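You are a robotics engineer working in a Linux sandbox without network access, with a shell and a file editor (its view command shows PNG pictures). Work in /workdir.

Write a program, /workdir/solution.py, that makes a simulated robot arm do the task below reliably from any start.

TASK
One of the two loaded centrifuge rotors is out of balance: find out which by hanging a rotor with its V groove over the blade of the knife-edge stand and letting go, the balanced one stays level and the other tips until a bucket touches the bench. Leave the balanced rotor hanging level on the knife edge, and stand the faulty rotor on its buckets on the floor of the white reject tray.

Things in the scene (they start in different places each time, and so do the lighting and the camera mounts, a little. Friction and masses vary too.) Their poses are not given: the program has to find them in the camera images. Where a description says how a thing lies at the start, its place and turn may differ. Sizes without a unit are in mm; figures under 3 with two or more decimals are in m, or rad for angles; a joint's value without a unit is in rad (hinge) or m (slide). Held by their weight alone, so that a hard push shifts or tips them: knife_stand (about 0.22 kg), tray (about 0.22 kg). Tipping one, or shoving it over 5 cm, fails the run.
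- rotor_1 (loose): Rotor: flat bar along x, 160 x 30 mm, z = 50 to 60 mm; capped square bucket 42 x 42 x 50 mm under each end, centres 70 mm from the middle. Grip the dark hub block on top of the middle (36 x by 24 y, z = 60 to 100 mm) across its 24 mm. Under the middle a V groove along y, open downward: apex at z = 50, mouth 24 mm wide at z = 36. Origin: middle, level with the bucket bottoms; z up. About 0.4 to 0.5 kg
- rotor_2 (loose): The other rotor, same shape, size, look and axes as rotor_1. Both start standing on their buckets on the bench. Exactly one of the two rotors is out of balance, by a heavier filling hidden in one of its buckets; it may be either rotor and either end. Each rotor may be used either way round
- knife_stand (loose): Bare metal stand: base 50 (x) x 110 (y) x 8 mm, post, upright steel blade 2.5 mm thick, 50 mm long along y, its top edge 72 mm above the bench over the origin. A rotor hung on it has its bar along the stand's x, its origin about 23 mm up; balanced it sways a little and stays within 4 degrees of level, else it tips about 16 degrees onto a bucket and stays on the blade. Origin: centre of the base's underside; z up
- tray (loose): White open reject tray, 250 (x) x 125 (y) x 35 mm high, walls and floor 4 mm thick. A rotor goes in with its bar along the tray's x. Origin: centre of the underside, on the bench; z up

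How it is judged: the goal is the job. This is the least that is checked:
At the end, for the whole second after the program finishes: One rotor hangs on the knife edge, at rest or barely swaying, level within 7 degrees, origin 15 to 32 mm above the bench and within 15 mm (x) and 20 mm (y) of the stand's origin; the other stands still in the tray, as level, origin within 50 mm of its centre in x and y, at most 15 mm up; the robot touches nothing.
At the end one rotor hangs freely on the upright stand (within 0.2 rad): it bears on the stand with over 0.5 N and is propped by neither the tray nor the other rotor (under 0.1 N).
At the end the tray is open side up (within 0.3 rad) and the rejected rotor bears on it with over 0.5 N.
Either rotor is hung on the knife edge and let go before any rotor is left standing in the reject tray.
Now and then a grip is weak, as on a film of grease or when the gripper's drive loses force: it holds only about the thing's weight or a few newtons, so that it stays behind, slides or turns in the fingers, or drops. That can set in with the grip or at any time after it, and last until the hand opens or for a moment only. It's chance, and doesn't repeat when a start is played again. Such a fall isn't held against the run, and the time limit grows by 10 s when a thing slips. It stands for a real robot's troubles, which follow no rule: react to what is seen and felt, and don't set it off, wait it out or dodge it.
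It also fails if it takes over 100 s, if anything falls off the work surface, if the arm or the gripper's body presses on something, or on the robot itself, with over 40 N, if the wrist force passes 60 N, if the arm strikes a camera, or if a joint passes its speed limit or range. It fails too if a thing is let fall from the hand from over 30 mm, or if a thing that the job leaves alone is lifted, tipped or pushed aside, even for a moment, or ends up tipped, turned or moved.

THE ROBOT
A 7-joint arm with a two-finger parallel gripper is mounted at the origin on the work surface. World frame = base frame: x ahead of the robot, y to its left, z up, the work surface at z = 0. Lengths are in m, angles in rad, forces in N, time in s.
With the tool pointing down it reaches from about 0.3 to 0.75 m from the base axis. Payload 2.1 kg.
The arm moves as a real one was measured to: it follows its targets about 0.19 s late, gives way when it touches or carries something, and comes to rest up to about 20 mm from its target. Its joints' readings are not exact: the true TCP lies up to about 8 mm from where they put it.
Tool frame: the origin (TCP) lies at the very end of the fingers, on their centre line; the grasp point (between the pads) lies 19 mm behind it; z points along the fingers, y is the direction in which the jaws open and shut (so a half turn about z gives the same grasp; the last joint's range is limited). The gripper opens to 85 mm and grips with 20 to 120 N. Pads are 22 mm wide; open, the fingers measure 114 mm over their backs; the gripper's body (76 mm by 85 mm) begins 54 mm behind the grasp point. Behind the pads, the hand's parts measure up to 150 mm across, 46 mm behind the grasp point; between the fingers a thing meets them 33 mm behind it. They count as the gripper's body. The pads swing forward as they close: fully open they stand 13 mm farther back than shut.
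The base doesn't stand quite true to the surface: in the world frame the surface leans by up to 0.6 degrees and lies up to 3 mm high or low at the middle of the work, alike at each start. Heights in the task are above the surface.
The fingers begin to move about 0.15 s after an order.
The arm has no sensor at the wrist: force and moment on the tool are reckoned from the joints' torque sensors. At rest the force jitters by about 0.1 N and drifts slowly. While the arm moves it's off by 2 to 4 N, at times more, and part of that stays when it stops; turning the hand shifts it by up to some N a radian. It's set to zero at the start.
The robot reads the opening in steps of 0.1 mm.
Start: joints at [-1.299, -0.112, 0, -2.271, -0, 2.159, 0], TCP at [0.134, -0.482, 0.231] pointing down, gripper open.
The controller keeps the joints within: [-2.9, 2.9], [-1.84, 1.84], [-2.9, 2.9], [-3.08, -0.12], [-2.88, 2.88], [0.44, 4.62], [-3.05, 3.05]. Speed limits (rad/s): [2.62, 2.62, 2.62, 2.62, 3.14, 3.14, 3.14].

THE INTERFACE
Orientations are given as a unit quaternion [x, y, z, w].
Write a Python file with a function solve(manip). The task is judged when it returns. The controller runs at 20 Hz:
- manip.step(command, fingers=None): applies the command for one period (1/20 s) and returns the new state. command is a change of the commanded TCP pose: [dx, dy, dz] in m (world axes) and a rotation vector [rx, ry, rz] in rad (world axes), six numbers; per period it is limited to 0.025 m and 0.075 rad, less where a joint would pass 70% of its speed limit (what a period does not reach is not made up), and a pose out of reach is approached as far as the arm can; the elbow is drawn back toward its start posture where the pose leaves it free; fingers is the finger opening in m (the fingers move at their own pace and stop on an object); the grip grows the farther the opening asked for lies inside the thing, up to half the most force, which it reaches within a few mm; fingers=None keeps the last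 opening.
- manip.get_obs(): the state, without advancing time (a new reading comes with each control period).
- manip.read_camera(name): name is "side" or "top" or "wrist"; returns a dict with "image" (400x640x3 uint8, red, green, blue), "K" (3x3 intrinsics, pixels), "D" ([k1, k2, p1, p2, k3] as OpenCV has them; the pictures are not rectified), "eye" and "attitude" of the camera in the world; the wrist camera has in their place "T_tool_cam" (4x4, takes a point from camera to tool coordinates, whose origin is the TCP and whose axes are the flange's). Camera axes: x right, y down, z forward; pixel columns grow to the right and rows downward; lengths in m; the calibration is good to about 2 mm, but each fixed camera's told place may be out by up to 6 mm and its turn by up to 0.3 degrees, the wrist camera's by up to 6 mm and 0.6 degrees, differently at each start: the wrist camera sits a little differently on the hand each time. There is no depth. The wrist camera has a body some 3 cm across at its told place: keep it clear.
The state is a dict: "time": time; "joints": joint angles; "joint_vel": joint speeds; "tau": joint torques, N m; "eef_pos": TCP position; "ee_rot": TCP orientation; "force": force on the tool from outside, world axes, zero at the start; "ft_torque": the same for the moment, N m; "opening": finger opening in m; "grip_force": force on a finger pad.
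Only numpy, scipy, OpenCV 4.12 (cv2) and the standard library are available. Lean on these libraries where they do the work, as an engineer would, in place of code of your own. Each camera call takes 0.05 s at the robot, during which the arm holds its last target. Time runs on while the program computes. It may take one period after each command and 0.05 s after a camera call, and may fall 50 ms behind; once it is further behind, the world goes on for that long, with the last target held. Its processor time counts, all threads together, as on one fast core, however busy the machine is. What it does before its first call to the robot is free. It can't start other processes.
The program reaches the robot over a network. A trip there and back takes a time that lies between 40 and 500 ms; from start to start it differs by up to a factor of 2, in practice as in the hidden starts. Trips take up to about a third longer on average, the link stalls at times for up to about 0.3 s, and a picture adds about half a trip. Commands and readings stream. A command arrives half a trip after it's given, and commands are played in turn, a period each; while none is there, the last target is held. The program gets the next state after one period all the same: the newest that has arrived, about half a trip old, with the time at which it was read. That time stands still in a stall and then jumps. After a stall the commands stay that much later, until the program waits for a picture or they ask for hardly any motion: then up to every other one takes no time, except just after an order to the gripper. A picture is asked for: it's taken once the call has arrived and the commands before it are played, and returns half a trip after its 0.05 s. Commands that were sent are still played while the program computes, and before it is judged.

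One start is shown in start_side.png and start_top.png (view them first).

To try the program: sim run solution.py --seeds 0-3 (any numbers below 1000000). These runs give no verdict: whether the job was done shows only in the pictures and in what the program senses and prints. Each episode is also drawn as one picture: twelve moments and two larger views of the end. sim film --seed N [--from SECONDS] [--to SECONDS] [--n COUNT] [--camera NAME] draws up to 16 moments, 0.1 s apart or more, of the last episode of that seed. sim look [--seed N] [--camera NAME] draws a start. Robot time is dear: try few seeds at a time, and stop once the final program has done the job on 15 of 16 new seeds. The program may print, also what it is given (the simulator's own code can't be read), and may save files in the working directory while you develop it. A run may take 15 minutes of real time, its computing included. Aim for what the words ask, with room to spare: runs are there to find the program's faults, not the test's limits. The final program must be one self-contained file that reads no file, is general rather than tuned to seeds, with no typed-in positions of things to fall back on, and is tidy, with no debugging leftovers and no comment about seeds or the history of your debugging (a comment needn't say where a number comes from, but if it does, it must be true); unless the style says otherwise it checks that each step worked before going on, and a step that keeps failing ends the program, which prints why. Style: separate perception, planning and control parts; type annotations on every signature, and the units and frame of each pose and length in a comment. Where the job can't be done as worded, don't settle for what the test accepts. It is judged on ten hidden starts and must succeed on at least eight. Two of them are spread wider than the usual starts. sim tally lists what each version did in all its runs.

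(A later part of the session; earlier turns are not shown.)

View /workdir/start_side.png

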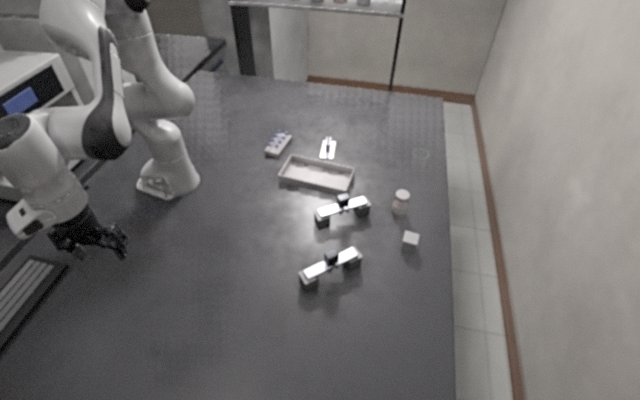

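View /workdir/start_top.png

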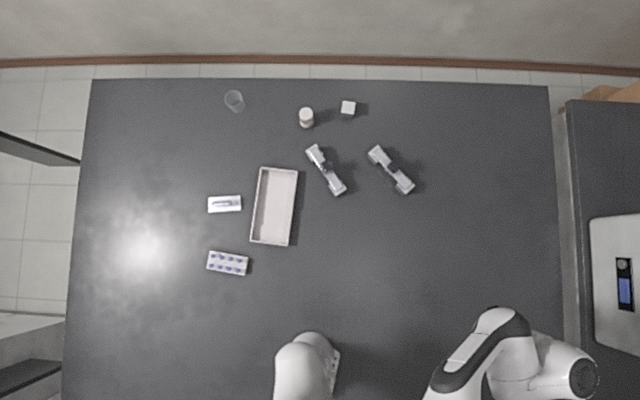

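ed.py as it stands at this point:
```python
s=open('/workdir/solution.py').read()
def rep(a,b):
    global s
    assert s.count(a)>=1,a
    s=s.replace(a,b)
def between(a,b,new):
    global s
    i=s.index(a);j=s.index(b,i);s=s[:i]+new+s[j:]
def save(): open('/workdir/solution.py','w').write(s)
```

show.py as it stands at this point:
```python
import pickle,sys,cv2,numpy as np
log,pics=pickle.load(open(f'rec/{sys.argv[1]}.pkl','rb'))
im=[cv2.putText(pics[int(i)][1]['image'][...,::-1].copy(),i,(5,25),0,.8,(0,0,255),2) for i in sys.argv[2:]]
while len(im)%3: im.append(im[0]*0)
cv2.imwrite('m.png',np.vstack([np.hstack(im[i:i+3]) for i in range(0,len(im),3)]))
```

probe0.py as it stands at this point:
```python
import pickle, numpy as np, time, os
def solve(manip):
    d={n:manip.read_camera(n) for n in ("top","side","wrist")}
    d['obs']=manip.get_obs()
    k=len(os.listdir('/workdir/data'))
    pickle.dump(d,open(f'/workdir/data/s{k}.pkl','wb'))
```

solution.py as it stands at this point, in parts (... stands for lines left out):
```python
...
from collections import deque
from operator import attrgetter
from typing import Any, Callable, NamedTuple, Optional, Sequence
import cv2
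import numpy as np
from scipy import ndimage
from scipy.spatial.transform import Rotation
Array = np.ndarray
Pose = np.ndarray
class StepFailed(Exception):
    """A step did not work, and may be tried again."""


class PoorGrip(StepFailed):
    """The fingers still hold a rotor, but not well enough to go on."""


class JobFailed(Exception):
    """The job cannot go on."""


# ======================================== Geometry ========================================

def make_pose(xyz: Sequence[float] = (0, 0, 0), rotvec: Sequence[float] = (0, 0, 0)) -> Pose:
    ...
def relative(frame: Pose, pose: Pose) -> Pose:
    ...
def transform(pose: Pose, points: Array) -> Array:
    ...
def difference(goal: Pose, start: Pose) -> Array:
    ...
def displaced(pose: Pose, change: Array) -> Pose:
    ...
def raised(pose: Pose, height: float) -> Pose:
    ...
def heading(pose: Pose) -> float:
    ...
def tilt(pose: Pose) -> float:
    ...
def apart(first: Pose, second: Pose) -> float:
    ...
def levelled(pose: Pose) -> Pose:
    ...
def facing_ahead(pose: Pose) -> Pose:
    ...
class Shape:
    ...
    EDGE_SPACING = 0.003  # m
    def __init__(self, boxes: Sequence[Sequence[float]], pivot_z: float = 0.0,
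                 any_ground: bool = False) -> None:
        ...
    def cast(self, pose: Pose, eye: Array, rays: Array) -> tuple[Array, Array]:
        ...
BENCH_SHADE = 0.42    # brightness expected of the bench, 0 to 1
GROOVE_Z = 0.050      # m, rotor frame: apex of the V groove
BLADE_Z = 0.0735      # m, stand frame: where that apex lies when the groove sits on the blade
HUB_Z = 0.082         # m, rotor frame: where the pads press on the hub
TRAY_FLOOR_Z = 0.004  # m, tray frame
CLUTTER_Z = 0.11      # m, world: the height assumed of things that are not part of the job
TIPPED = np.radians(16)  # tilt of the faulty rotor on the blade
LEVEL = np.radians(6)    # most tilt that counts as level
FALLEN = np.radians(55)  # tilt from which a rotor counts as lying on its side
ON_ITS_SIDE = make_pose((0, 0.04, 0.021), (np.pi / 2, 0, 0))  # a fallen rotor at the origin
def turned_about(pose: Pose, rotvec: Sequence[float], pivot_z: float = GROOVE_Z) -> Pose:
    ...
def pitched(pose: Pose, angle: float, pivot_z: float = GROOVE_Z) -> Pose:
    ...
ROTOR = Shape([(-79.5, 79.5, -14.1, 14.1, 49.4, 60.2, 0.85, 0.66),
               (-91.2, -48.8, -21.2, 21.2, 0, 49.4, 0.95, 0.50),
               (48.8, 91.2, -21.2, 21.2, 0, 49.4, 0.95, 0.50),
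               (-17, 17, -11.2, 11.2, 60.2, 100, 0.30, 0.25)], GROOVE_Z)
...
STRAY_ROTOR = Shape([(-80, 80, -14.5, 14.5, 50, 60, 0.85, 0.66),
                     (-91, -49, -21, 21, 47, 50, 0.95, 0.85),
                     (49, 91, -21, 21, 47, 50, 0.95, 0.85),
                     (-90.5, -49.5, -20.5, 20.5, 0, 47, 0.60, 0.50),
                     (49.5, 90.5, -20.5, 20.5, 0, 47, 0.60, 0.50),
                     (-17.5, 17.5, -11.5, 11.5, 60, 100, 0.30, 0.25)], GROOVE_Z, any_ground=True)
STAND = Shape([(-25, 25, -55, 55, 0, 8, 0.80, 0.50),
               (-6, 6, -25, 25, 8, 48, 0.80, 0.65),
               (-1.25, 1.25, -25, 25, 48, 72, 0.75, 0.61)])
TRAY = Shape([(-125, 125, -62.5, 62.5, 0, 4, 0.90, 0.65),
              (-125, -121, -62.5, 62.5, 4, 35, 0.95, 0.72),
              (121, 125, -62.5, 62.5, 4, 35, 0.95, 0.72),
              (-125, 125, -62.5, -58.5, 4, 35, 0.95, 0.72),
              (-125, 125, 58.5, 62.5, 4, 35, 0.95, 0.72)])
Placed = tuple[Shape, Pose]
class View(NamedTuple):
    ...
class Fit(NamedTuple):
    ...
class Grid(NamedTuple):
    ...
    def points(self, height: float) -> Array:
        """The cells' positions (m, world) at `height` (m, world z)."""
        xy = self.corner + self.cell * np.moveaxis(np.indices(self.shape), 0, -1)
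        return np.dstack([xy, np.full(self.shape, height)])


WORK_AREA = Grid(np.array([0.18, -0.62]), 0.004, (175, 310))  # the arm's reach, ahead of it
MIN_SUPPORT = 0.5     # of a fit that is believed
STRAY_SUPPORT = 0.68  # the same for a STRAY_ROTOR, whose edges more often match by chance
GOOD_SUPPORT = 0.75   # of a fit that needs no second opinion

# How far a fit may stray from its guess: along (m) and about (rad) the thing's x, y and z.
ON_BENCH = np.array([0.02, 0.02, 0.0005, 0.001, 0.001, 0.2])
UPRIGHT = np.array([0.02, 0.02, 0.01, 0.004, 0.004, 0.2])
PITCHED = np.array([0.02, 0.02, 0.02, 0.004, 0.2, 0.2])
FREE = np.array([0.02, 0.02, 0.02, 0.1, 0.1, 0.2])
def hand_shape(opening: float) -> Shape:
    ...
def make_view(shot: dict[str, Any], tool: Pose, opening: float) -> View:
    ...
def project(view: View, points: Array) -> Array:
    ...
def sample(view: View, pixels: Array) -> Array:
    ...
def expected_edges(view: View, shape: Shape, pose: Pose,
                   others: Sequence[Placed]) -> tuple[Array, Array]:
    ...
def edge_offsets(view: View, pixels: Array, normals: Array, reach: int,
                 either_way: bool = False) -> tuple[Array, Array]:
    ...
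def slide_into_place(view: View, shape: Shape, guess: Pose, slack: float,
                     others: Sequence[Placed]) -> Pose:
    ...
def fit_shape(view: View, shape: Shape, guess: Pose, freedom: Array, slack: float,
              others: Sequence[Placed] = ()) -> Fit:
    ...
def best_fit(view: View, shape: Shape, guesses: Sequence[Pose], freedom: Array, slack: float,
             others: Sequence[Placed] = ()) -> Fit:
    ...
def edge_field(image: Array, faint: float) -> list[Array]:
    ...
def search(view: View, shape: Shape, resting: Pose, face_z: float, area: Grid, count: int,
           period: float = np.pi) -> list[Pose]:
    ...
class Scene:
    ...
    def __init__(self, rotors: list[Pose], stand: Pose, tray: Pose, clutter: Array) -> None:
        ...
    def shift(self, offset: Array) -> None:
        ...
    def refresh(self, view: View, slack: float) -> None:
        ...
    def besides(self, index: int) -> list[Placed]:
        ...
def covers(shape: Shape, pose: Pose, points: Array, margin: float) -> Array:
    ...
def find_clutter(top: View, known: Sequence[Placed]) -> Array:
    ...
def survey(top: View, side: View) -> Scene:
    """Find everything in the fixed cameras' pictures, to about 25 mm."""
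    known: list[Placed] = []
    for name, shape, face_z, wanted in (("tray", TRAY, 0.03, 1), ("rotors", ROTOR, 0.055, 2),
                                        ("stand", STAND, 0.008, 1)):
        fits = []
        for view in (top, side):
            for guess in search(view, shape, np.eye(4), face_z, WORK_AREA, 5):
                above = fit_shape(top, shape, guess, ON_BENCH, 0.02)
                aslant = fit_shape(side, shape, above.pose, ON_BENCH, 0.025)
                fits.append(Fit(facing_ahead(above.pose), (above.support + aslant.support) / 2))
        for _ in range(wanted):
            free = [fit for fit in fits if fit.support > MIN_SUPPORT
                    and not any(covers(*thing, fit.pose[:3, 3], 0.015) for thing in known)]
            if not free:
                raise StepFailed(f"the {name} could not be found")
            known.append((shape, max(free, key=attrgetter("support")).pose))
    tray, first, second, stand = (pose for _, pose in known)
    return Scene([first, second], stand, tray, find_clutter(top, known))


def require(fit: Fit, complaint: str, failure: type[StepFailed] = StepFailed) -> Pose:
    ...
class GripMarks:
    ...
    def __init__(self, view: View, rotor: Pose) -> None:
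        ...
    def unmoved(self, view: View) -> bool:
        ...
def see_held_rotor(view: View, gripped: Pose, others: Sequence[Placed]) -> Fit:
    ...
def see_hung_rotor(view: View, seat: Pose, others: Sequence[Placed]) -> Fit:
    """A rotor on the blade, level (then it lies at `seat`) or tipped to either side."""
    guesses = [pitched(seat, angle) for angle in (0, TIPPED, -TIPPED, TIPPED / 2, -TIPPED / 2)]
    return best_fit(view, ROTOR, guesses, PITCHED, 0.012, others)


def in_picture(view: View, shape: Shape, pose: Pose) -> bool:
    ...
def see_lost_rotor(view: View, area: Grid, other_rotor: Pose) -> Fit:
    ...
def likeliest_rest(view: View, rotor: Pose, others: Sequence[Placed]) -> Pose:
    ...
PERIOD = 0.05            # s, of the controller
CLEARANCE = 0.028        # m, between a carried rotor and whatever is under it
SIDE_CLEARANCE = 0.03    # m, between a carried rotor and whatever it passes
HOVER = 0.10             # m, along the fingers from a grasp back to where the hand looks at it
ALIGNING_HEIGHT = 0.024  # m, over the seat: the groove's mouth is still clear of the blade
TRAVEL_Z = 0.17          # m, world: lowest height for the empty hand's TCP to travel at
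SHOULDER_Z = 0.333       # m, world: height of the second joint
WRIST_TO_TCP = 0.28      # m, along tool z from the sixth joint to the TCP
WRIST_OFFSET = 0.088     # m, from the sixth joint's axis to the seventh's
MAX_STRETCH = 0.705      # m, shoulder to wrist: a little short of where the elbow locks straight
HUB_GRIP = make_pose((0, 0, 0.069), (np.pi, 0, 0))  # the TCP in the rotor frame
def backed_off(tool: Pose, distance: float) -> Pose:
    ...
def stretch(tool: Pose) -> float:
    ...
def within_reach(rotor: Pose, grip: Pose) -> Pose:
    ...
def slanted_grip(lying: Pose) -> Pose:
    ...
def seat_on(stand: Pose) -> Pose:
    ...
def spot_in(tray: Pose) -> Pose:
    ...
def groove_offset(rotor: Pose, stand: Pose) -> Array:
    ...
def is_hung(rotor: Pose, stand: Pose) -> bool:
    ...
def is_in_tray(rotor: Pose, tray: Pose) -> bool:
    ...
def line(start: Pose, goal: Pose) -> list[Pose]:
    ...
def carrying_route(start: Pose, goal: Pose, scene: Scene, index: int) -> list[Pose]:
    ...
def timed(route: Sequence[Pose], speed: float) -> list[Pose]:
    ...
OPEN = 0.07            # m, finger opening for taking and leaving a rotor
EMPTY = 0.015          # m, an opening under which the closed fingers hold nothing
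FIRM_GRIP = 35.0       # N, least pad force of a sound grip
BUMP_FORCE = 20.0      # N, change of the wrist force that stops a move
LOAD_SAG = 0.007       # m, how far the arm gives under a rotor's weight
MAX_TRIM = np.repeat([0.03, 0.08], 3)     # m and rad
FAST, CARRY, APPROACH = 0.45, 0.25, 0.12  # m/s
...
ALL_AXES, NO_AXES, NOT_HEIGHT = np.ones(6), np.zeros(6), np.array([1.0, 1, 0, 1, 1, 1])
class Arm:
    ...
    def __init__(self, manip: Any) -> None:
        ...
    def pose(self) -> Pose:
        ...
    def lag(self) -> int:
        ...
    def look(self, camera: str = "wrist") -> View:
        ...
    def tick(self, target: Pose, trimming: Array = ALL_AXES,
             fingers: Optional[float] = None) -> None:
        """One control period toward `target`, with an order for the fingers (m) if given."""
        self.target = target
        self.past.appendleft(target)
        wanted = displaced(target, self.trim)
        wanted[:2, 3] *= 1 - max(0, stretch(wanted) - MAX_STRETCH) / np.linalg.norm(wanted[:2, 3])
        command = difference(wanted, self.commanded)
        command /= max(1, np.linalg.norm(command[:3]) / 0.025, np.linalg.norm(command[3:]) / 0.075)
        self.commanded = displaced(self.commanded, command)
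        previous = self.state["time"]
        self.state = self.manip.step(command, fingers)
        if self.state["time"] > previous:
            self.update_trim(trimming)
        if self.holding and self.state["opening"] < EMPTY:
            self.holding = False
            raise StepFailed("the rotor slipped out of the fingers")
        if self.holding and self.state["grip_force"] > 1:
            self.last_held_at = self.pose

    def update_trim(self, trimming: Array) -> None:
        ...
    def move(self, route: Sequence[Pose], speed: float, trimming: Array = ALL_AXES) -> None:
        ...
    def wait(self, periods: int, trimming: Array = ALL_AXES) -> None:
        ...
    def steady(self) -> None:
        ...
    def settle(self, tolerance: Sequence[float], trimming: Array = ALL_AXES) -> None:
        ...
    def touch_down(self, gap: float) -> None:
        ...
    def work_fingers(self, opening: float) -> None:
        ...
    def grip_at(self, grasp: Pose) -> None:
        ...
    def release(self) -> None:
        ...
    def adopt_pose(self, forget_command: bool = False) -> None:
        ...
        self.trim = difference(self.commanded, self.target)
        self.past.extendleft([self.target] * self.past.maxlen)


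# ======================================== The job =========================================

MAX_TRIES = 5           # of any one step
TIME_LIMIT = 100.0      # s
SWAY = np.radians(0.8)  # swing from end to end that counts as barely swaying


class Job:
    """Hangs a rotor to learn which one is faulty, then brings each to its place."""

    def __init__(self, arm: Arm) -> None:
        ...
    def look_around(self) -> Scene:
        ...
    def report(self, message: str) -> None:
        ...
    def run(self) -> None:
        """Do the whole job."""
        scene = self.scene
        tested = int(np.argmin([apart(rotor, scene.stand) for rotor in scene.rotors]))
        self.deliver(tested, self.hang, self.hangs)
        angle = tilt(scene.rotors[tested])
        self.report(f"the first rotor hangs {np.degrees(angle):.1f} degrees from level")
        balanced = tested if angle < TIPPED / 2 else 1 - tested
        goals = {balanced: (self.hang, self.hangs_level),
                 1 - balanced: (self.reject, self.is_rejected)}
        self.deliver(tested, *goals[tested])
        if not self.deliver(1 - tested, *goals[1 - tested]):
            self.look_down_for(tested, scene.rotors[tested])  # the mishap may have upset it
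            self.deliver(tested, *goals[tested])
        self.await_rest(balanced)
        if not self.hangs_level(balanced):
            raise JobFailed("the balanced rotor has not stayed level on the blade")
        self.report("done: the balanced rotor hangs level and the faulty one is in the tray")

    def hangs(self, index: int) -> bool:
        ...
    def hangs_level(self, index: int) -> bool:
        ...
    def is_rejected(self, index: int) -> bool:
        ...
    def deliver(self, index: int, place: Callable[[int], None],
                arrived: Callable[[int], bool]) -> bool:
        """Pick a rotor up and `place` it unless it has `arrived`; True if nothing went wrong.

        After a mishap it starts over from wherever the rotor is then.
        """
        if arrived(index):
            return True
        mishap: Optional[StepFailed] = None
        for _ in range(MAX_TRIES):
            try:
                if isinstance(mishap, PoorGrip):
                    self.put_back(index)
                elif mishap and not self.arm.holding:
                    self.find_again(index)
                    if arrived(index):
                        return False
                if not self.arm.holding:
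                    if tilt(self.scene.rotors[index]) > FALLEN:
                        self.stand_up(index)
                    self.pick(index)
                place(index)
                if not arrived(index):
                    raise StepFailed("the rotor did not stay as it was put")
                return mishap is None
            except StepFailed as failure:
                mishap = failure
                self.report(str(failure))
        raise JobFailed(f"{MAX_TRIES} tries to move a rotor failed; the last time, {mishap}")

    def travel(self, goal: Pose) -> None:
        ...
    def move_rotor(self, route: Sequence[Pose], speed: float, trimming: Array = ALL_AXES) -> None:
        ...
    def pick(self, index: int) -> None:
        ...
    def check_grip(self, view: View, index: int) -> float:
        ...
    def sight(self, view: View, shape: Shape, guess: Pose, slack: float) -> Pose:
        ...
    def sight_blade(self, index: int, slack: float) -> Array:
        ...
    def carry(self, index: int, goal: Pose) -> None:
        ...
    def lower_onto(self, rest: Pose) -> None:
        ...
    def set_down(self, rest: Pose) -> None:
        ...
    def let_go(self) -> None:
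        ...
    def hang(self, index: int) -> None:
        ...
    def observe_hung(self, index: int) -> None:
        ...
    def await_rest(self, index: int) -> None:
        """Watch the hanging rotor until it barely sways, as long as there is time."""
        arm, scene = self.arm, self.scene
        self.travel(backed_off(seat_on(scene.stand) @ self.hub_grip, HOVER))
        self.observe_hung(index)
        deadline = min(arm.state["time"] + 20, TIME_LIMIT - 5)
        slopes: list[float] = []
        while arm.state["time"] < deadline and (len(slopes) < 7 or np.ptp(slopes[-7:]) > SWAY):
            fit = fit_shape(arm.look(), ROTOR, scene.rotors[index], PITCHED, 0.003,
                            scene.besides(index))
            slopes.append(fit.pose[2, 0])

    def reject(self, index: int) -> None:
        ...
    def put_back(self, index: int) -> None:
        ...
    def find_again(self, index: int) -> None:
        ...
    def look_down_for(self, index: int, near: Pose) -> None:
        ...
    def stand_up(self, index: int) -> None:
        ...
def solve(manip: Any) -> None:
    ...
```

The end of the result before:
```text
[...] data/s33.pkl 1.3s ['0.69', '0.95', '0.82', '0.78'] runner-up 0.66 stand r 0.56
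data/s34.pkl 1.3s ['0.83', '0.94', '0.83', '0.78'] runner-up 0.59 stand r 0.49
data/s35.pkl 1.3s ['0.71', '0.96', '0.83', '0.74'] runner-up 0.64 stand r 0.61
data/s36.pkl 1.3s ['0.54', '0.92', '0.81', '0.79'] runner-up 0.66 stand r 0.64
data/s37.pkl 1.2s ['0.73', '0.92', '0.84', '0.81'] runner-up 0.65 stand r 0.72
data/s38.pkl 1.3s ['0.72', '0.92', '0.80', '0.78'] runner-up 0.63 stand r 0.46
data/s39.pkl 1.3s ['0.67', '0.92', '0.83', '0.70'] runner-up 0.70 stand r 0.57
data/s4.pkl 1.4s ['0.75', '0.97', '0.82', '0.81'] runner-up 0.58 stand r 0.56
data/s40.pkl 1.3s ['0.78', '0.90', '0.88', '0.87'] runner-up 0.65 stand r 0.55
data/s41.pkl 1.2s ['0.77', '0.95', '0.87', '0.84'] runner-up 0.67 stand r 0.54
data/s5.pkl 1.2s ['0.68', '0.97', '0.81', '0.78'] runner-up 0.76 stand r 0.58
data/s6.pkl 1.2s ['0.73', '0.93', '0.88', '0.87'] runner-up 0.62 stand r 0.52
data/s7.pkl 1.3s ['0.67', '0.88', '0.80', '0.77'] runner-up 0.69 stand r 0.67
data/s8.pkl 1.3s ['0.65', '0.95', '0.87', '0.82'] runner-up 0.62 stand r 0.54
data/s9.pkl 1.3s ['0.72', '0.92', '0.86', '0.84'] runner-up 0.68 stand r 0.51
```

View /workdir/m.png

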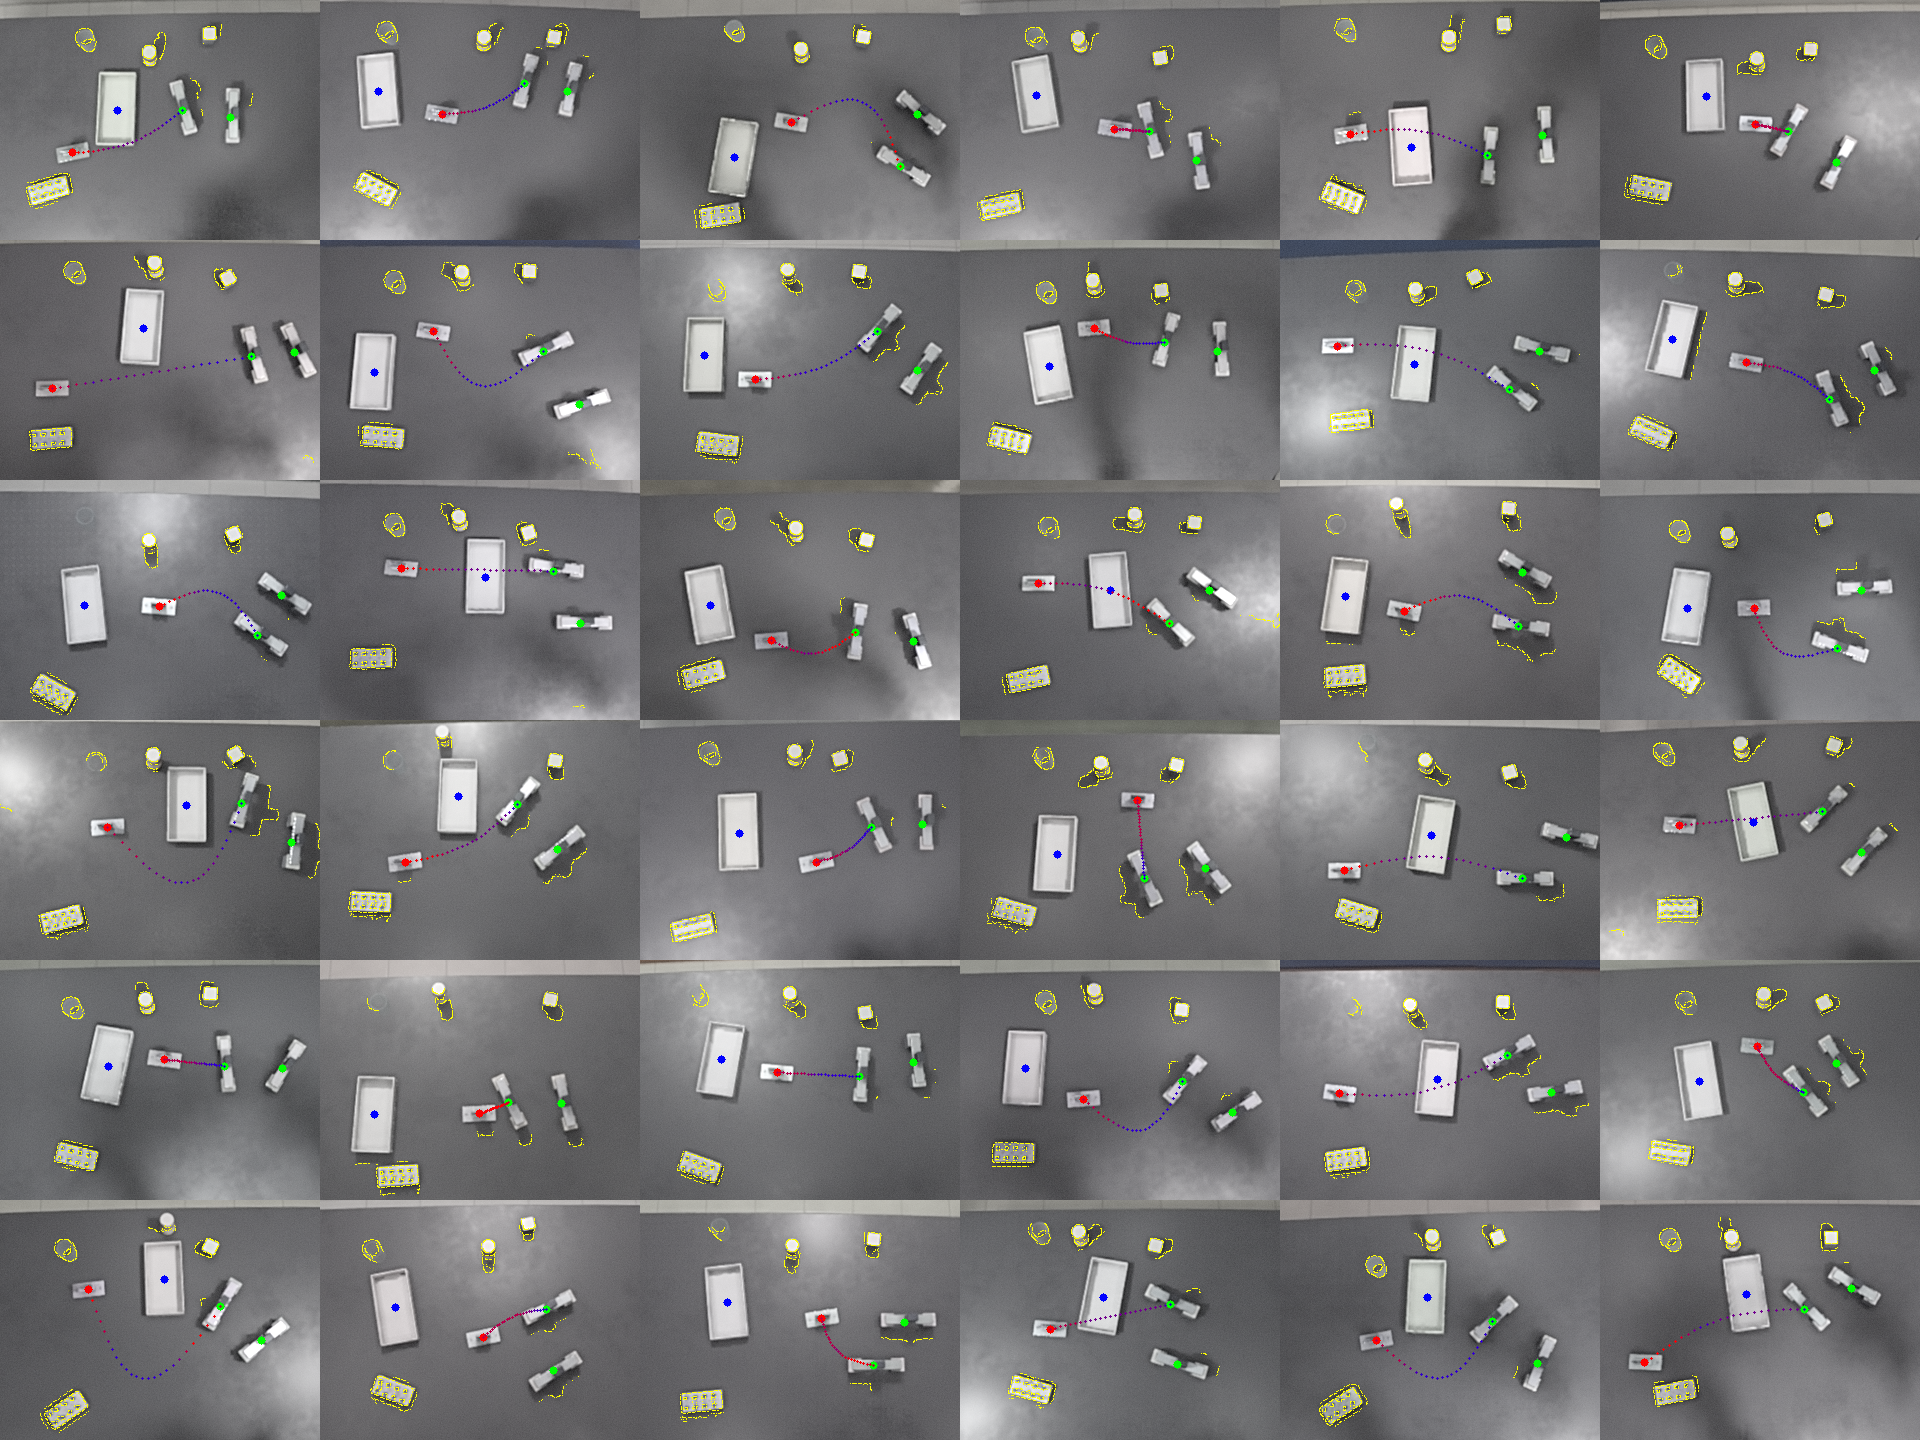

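```bash
cd /workdir; python3 - <<'E'
from ed import *
rep("fit.support > MIN_SUPPORT\n                    and not","fit.support > SURVEY_SUPPORT\n                    and not")
rep("STRAY_SUPPORT =","SURVEY_SUPPORT = 0.35  # the same for the fixed cameras, which blur close edges together\nSTRAY_SUPPORT =")
rep("= 0.5     #","= 0.5      #");rep("= 0.68  #","= 0.68   #");rep("= 0.75   #","= 0.75    #")
save()
import subprocess,cv2,pickle,numpy as np
T={k:pickle.load(open(f'data/s{k}.pkl','rb'))['top']['image'][...,::-1].astype(float) for k in(19,37,29,21)}
for sd in (104,105,106,107,108,109,110,116,117,118,124,125,126):
    f=subprocess.run(['sim','look','--seed',str(sd),'--camera','top'],capture_output=True,text=True).stdout.split()[-1];im=cv2.imread(f)
    print(sd,[k for k in T if abs(T[k]-im).mean()<5],end='; ')
E
(cat solution.py harness.py inj.py; echo "PLAN={1:(1.0,.0246,2),2:(1.0,.04,5)}") > dev.py; sim run dev.py --seeds 17-18 | grep -v groove
```

```text
104 []; 105 []; 106 [19]; 107 []; 108 []; 109 [21]; 110 []; 116 []; 117 [29]; 118 []; 124 [37]; 125 []; 126 []; seed 17: ran (100.22 s, 3.08 s of it while the program computed)
  peaks (forces smoothed over 0.04 s; joint_speed as a share of its limit): {'wrist_N': 6.51, 'joint_speed': 0.69}
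  printed:
    inject (1.0, 0.0246, 2) 13.0
    [ 13.5 s] the rotor slipped out of the fingers
    inject (1.0, 0.04, 5) 23.2
    [ 24.0 s] the rotor slipped out of the fingers
    [ 62.6 s] the first rotor hangs 15.2 degrees from level
    [ 98.7 s] done: the balanced rotor hangs level and the faulty one is in the tray
    rec 20 weakest [(0.87, 'pick'), (0.88, 'pick'), (0.91, 'sight')]
    sway ptp None mean 99.0 weak ticks [9.0, 14.0]
seed 18: ran (72.13 s, 3.47 s of it while the program computed)
  peaks (forces smoothed over 0.04 s; joint_speed as a share of its limit): {'wrist_N': 6.83, 'joint_speed': 0.49}
  printed:
    inject (1.0, 0.0246, 2) 11.9
    [ 12.4 s] the rotor slipped out of the fingers
    [ 14.5 s] the first rotor hangs 3.5 degrees from level
    inject (1.0, 0.04, 5) 24.3
    [ 25.1 s] the rotor slipped out of the fingers
    Giving up: the balanced rotor has not stayed level on the blade
    rec 19 weakest [(0.6, 'observe_hung'), (0.91, 'reject'), (0.93, 'pick')]
    sway ptp [0.8] mean -5.7 weak ticks [12.2, 24.6]
seed 17 drawn, picture: /workdir/pics/film_64_17.png
seed 18 drawn, picture: /workdir/pics/film_64_18.png
2 run
```

```bash
cd /workdir; grep -e pic -e groove -e stand_up -e find_again rec/19.txt | cut -c1-110; python3 -c "
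import pickle;print(len(pickle.load(open('rec/19.pkl','rb'))[1]))"; python3 show.py 19 5 9 15 16 17 22
```

View /workdir/m.png

```text
  0.4   groove [ 159.5 -358.7  -23.5] tilt 0.0 F [-0.4 -0.2 -0. ]
  5.8   pic 2 pick [679.9 -68.6   6.8][-0.1 -0.1  0. ] sup 0.97
  8.6   pic 3 pick [679.6 -67.9   4.9][-0.1 -0.1  0.8] sup 0.93
  9.8 pick 9.3s err [2.4 0.2 3.8][-0.1  0.7 -0. ] F [-0.2 -3.  -3.2] lag 7
 14.5 find_again 2.1s err [ 7.2 -2.6 -1.7][-0.5  0.6  0.4] F [ 0.7 -4.9 -1. ] lag 8
 14.5   groove [-1.4 10.5  2.6] tilt 3.5 F [ 0.7 -4.9 -1. ]
 14.5   groove [-1.4 10.5  2.6] tilt 3.5 F [ 0.7 -4.9 -1. ]
 18.4   pic 6 pick [ 569.2 -245.7    4.7][-0.   0.   0.8] sup 0.99
 21.4   pic 7 pick [ 570.7 -246.9    4.4][-0.   0.   0.8] sup 0.93
 22.6 pick 8.0s err [1.5 0.3 7.8][-0.2  0.5 -0.4] F [ 0.  -4.4 -5.8] lag 8
 27.5 find_again 2.5s err [ 1.2  1.7 -2.5][-0.9  0.   0.8] F [ 2.8 -4.3 -1. ] lag 8
 46.3 stand_up 18.8s err [-2.3  1.8  2.3][-0.3  0.2 -0. ] F [ 5.8  0.8 -0.1] lag 8
 49.8   pic 10 pick [ 580.6 -241.3    4.9][-0.   0.   2.6] sup 0.96
 52.6   pic 11 pick [ 581.2 -240.7    4.7][-0.   0.   2.4] sup 0.94
 53.8 pick 7.5s err [2.1 0.9 6.4][-0.3  0.5 -0. ] F [ 1.4 -6.5 -4.7] lag 7
 57.0   pic 13 sight [578.3 106.7   6. ][ 0.  -0.   2.6] sup 0.99
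 63.4   pic 14 reject [582.1 104.2   9.3][-0.1 -0.   1.5] sup 0.91
 65.6   groove [-0.6 11.   3.7] tilt 0.0 F [-1.3 -5.   0.4]
 68.1   pic 16 observe_hung [591.4 325.3  26.9][  0.    5.2 -10.4] sup 0.60
 70.7   groove [10.6 10.9 -4.1] tilt 5.2 F [ 1.2 -5.2 -1.1]
25
```

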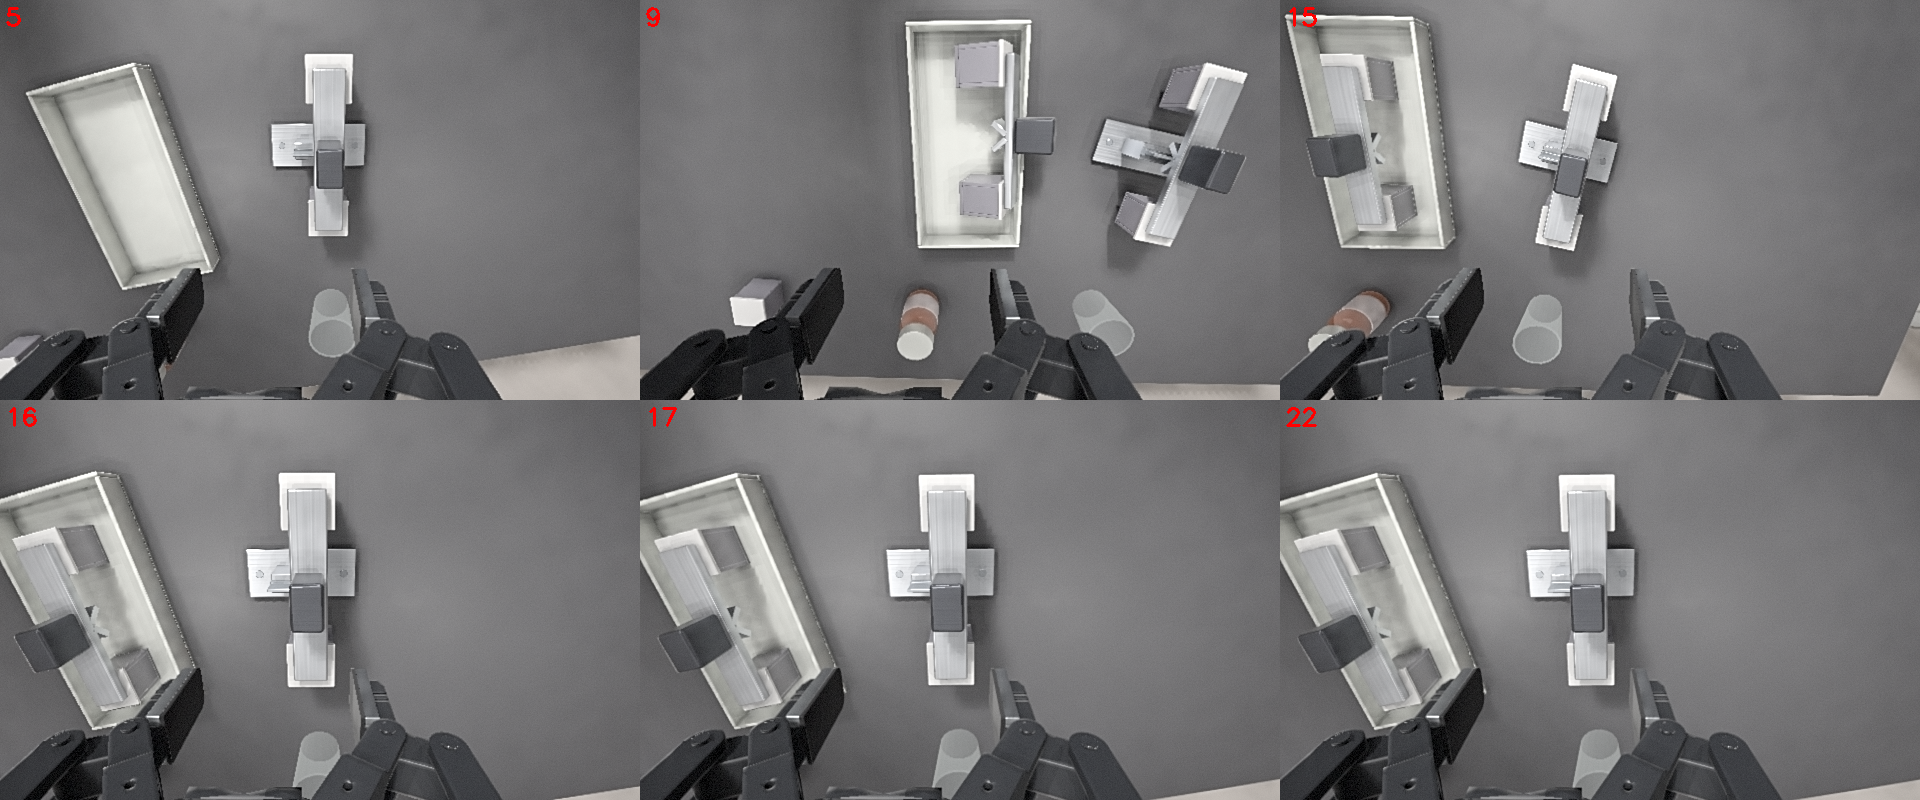

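```bash
cd /workdir; python3 - <<'E'
from ed import *
rep("guesses, PITCHED, 0.012, others)","guesses, PITCHED, 0.025, others)")
rep("class JobFailed",'''class Dropped(StepFailed):
    """A rotor has slipped out of the fingers."""


class JobFailed''')
rep('StepFailed("the rotor slipped out','Dropped("the rotor slipped out')
rep('''                    if arrived(index):
                        return False''','''                    # A rotor that fell onto the blade swings too widely to be judged.
                    if arrived(index) and not (isinstance(mishap, Dropped) and self.hangs(index)):
                        return False''')
rep('''        self.await_rest(balanced)
''','''        if self.arm.state["time"] < LAST_WATCH:
            self.await_rest(balanced)
''')
rep("TIME_LIMIT = 100.0      # s","LAST_WATCH = 93.0       # s, when to stop watching the sway so as to finish in time")
rep("TIME_LIMIT - 5","LAST_WATCH")
save()
E
cat solution.py harness.py > dev.py; for s in 106 109 117 124; do sim run dev.py --seeds $s; done
```

```text
seed 106: ran (69.78 s, 2.08 s of it while the program computed)
  peaks (forces smoothed over 0.04 s; joint_speed as a share of its limit): {'wrist_N': 7.04, 'joint_speed': 0.56}
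  printed:
    [ 21.8 s] the first rotor hangs 16.9 degrees from level
    [ 68.3 s] done: the balanced rotor hangs level and the faulty one is in the tray
    rec 21 weakest [(0.84, 'reject'), (0.91, 'sight'), (0.92, 'pick')]
    groove [-159.9 -597.3  -23.5] [ 2.4 -4.3 71.7] [-0.6 -0.6 25.4] [-0.9 -0.6  0.5] [-0.9 -0.6  0.5] [-1.7 -0.4  1.4] [ -45.5 -706.7  -25.4] [ 1.2 -2.9 72.2] [ 1.8  1.1 24.7] [-1.  -1.8  2.1] [-1.  -1.8  2.1] [-1.1 -1.3  1.8] [-1.1 -1.3  1.8]
    sway ptp [1.1, 1.0, 0.9, 1.0, 0.9, 0.9, 0.8, 0.8] mean -0.0 weak ticks [45.5]
seed 106 drawn, picture: /workdir/pics/film_65_106.png
1 run
seed 109: ran (63.74 s, 2.67 s of it while the program computed)
  peaks (forces smoothed over 0.04 s; joint_speed as a share of its limit): {'wrist_N': 5.89, 'joint_speed': 0.61}
  printed:
    [ 23.4 s] the first rotor hangs 0.1 degrees from level
    [ 30.8 s] the rotor slid in the fingers as it was lifted
    [ 62.3 s] done: the balanced rotor hangs level and the faulty one is in the tray
    rec 22 weakest [(0.86, 'check_grip'), (0.9, 'check_grip'), (0.94, 'pick')]
    groove [  40.4 -524.1  -23.5] [ -5.5 -14.7 115. ] [ 1.1 -0.4 22.7] [-0.6  0.2  1.1] [-0.6  0.2  1.1] [-0.7  0.9  1.5] [-0.7  0.9  1.5] [-1.2  1.   2.6] [-0.9  0.7  1. ]
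    sway ptp [0.0] mean 0.2 weak ticks [8.8]
seed 109 drawn, picture: /workdir/pics/film_66_109.png
1 run
seed 117: ran (61.33 s, 1.65 s of it while the program computed)
  peaks (forces smoothed over 0.04 s; joint_speed as a share of its limit): {'wrist_N': 7.12, 'joint_speed': 0.54}
  printed:
    [ 21.3 s] the first rotor hangs 15.3 degrees from level
    [ 59.9 s] done: the balanced rotor hangs level and the faulty one is in the tray
    rec 23 weakest [(0.69, 'pick'), (0.77, 'reject'), (0.83, 'pick')]
    groove [-269.9  -37.   -23.5] [-0.7  2.4 78.6] [-0.5 -1.2 18.2] [ 0.  -0.9 -0.4] [ 0.  -0.9 -0.4] [ 0.7 -0.5 -0.1] [-224.6 -237.3  -22. ] [ 0.   0.7 99.6] [ 0.7 -2.2 20.3] [-0.1 -0.9  0.3] [-0.1 -0.9  0.3] [ 0.  -0.4  0.3] [-0.  -0.4  0.4]
    sway ptp [0.3] mean 0.3 weak ticks [19.1]
seed 117 drawn, picture: /workdir/pics/film_67_117.png
1 run
seed 124: ran (59.9 s, 1.63 s of it while the program computed)
  peaks (forces smoothed over 0.04 s; joint_speed as a share of its limit): {'wrist_N': 6.43, 'joint_speed': 0.4}
  printed:
    [ 22.9 s] the first rotor hangs 15.5 degrees from level
    [ 58.5 s] done: the balanced rotor hangs level and the faulty one is in the tray
    rec 24 weakest [(0.83, 'pick'), (0.85, 'pick'), (0.92, 'sight')]
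    groove [-109.2 -447.6  -23.5] [ -7.5   1.4 115.4] [ 3.6 -3.6 26.5] [ 1.6  0.6 23. ] [-0.6 -1.9  1.1] [-0.6 -1.9  1.1] [-0.2 -1.4  2.7] [-252.9 -564.6  -24.1] [ -3.4   1.3 116.9] [ 2.5 -3.8 27.2] [-0.5 -1.1  1. ] [-0.5 -1.1  1. ] [-0.7 -0.3  1.9] [-0.7 -0.3  2. ]
    sway ptp [0.2] mean -0.1 weak ticks [42.4]
seed 124 drawn, picture: /workdir/pics/film_68_124.png
1 run
```

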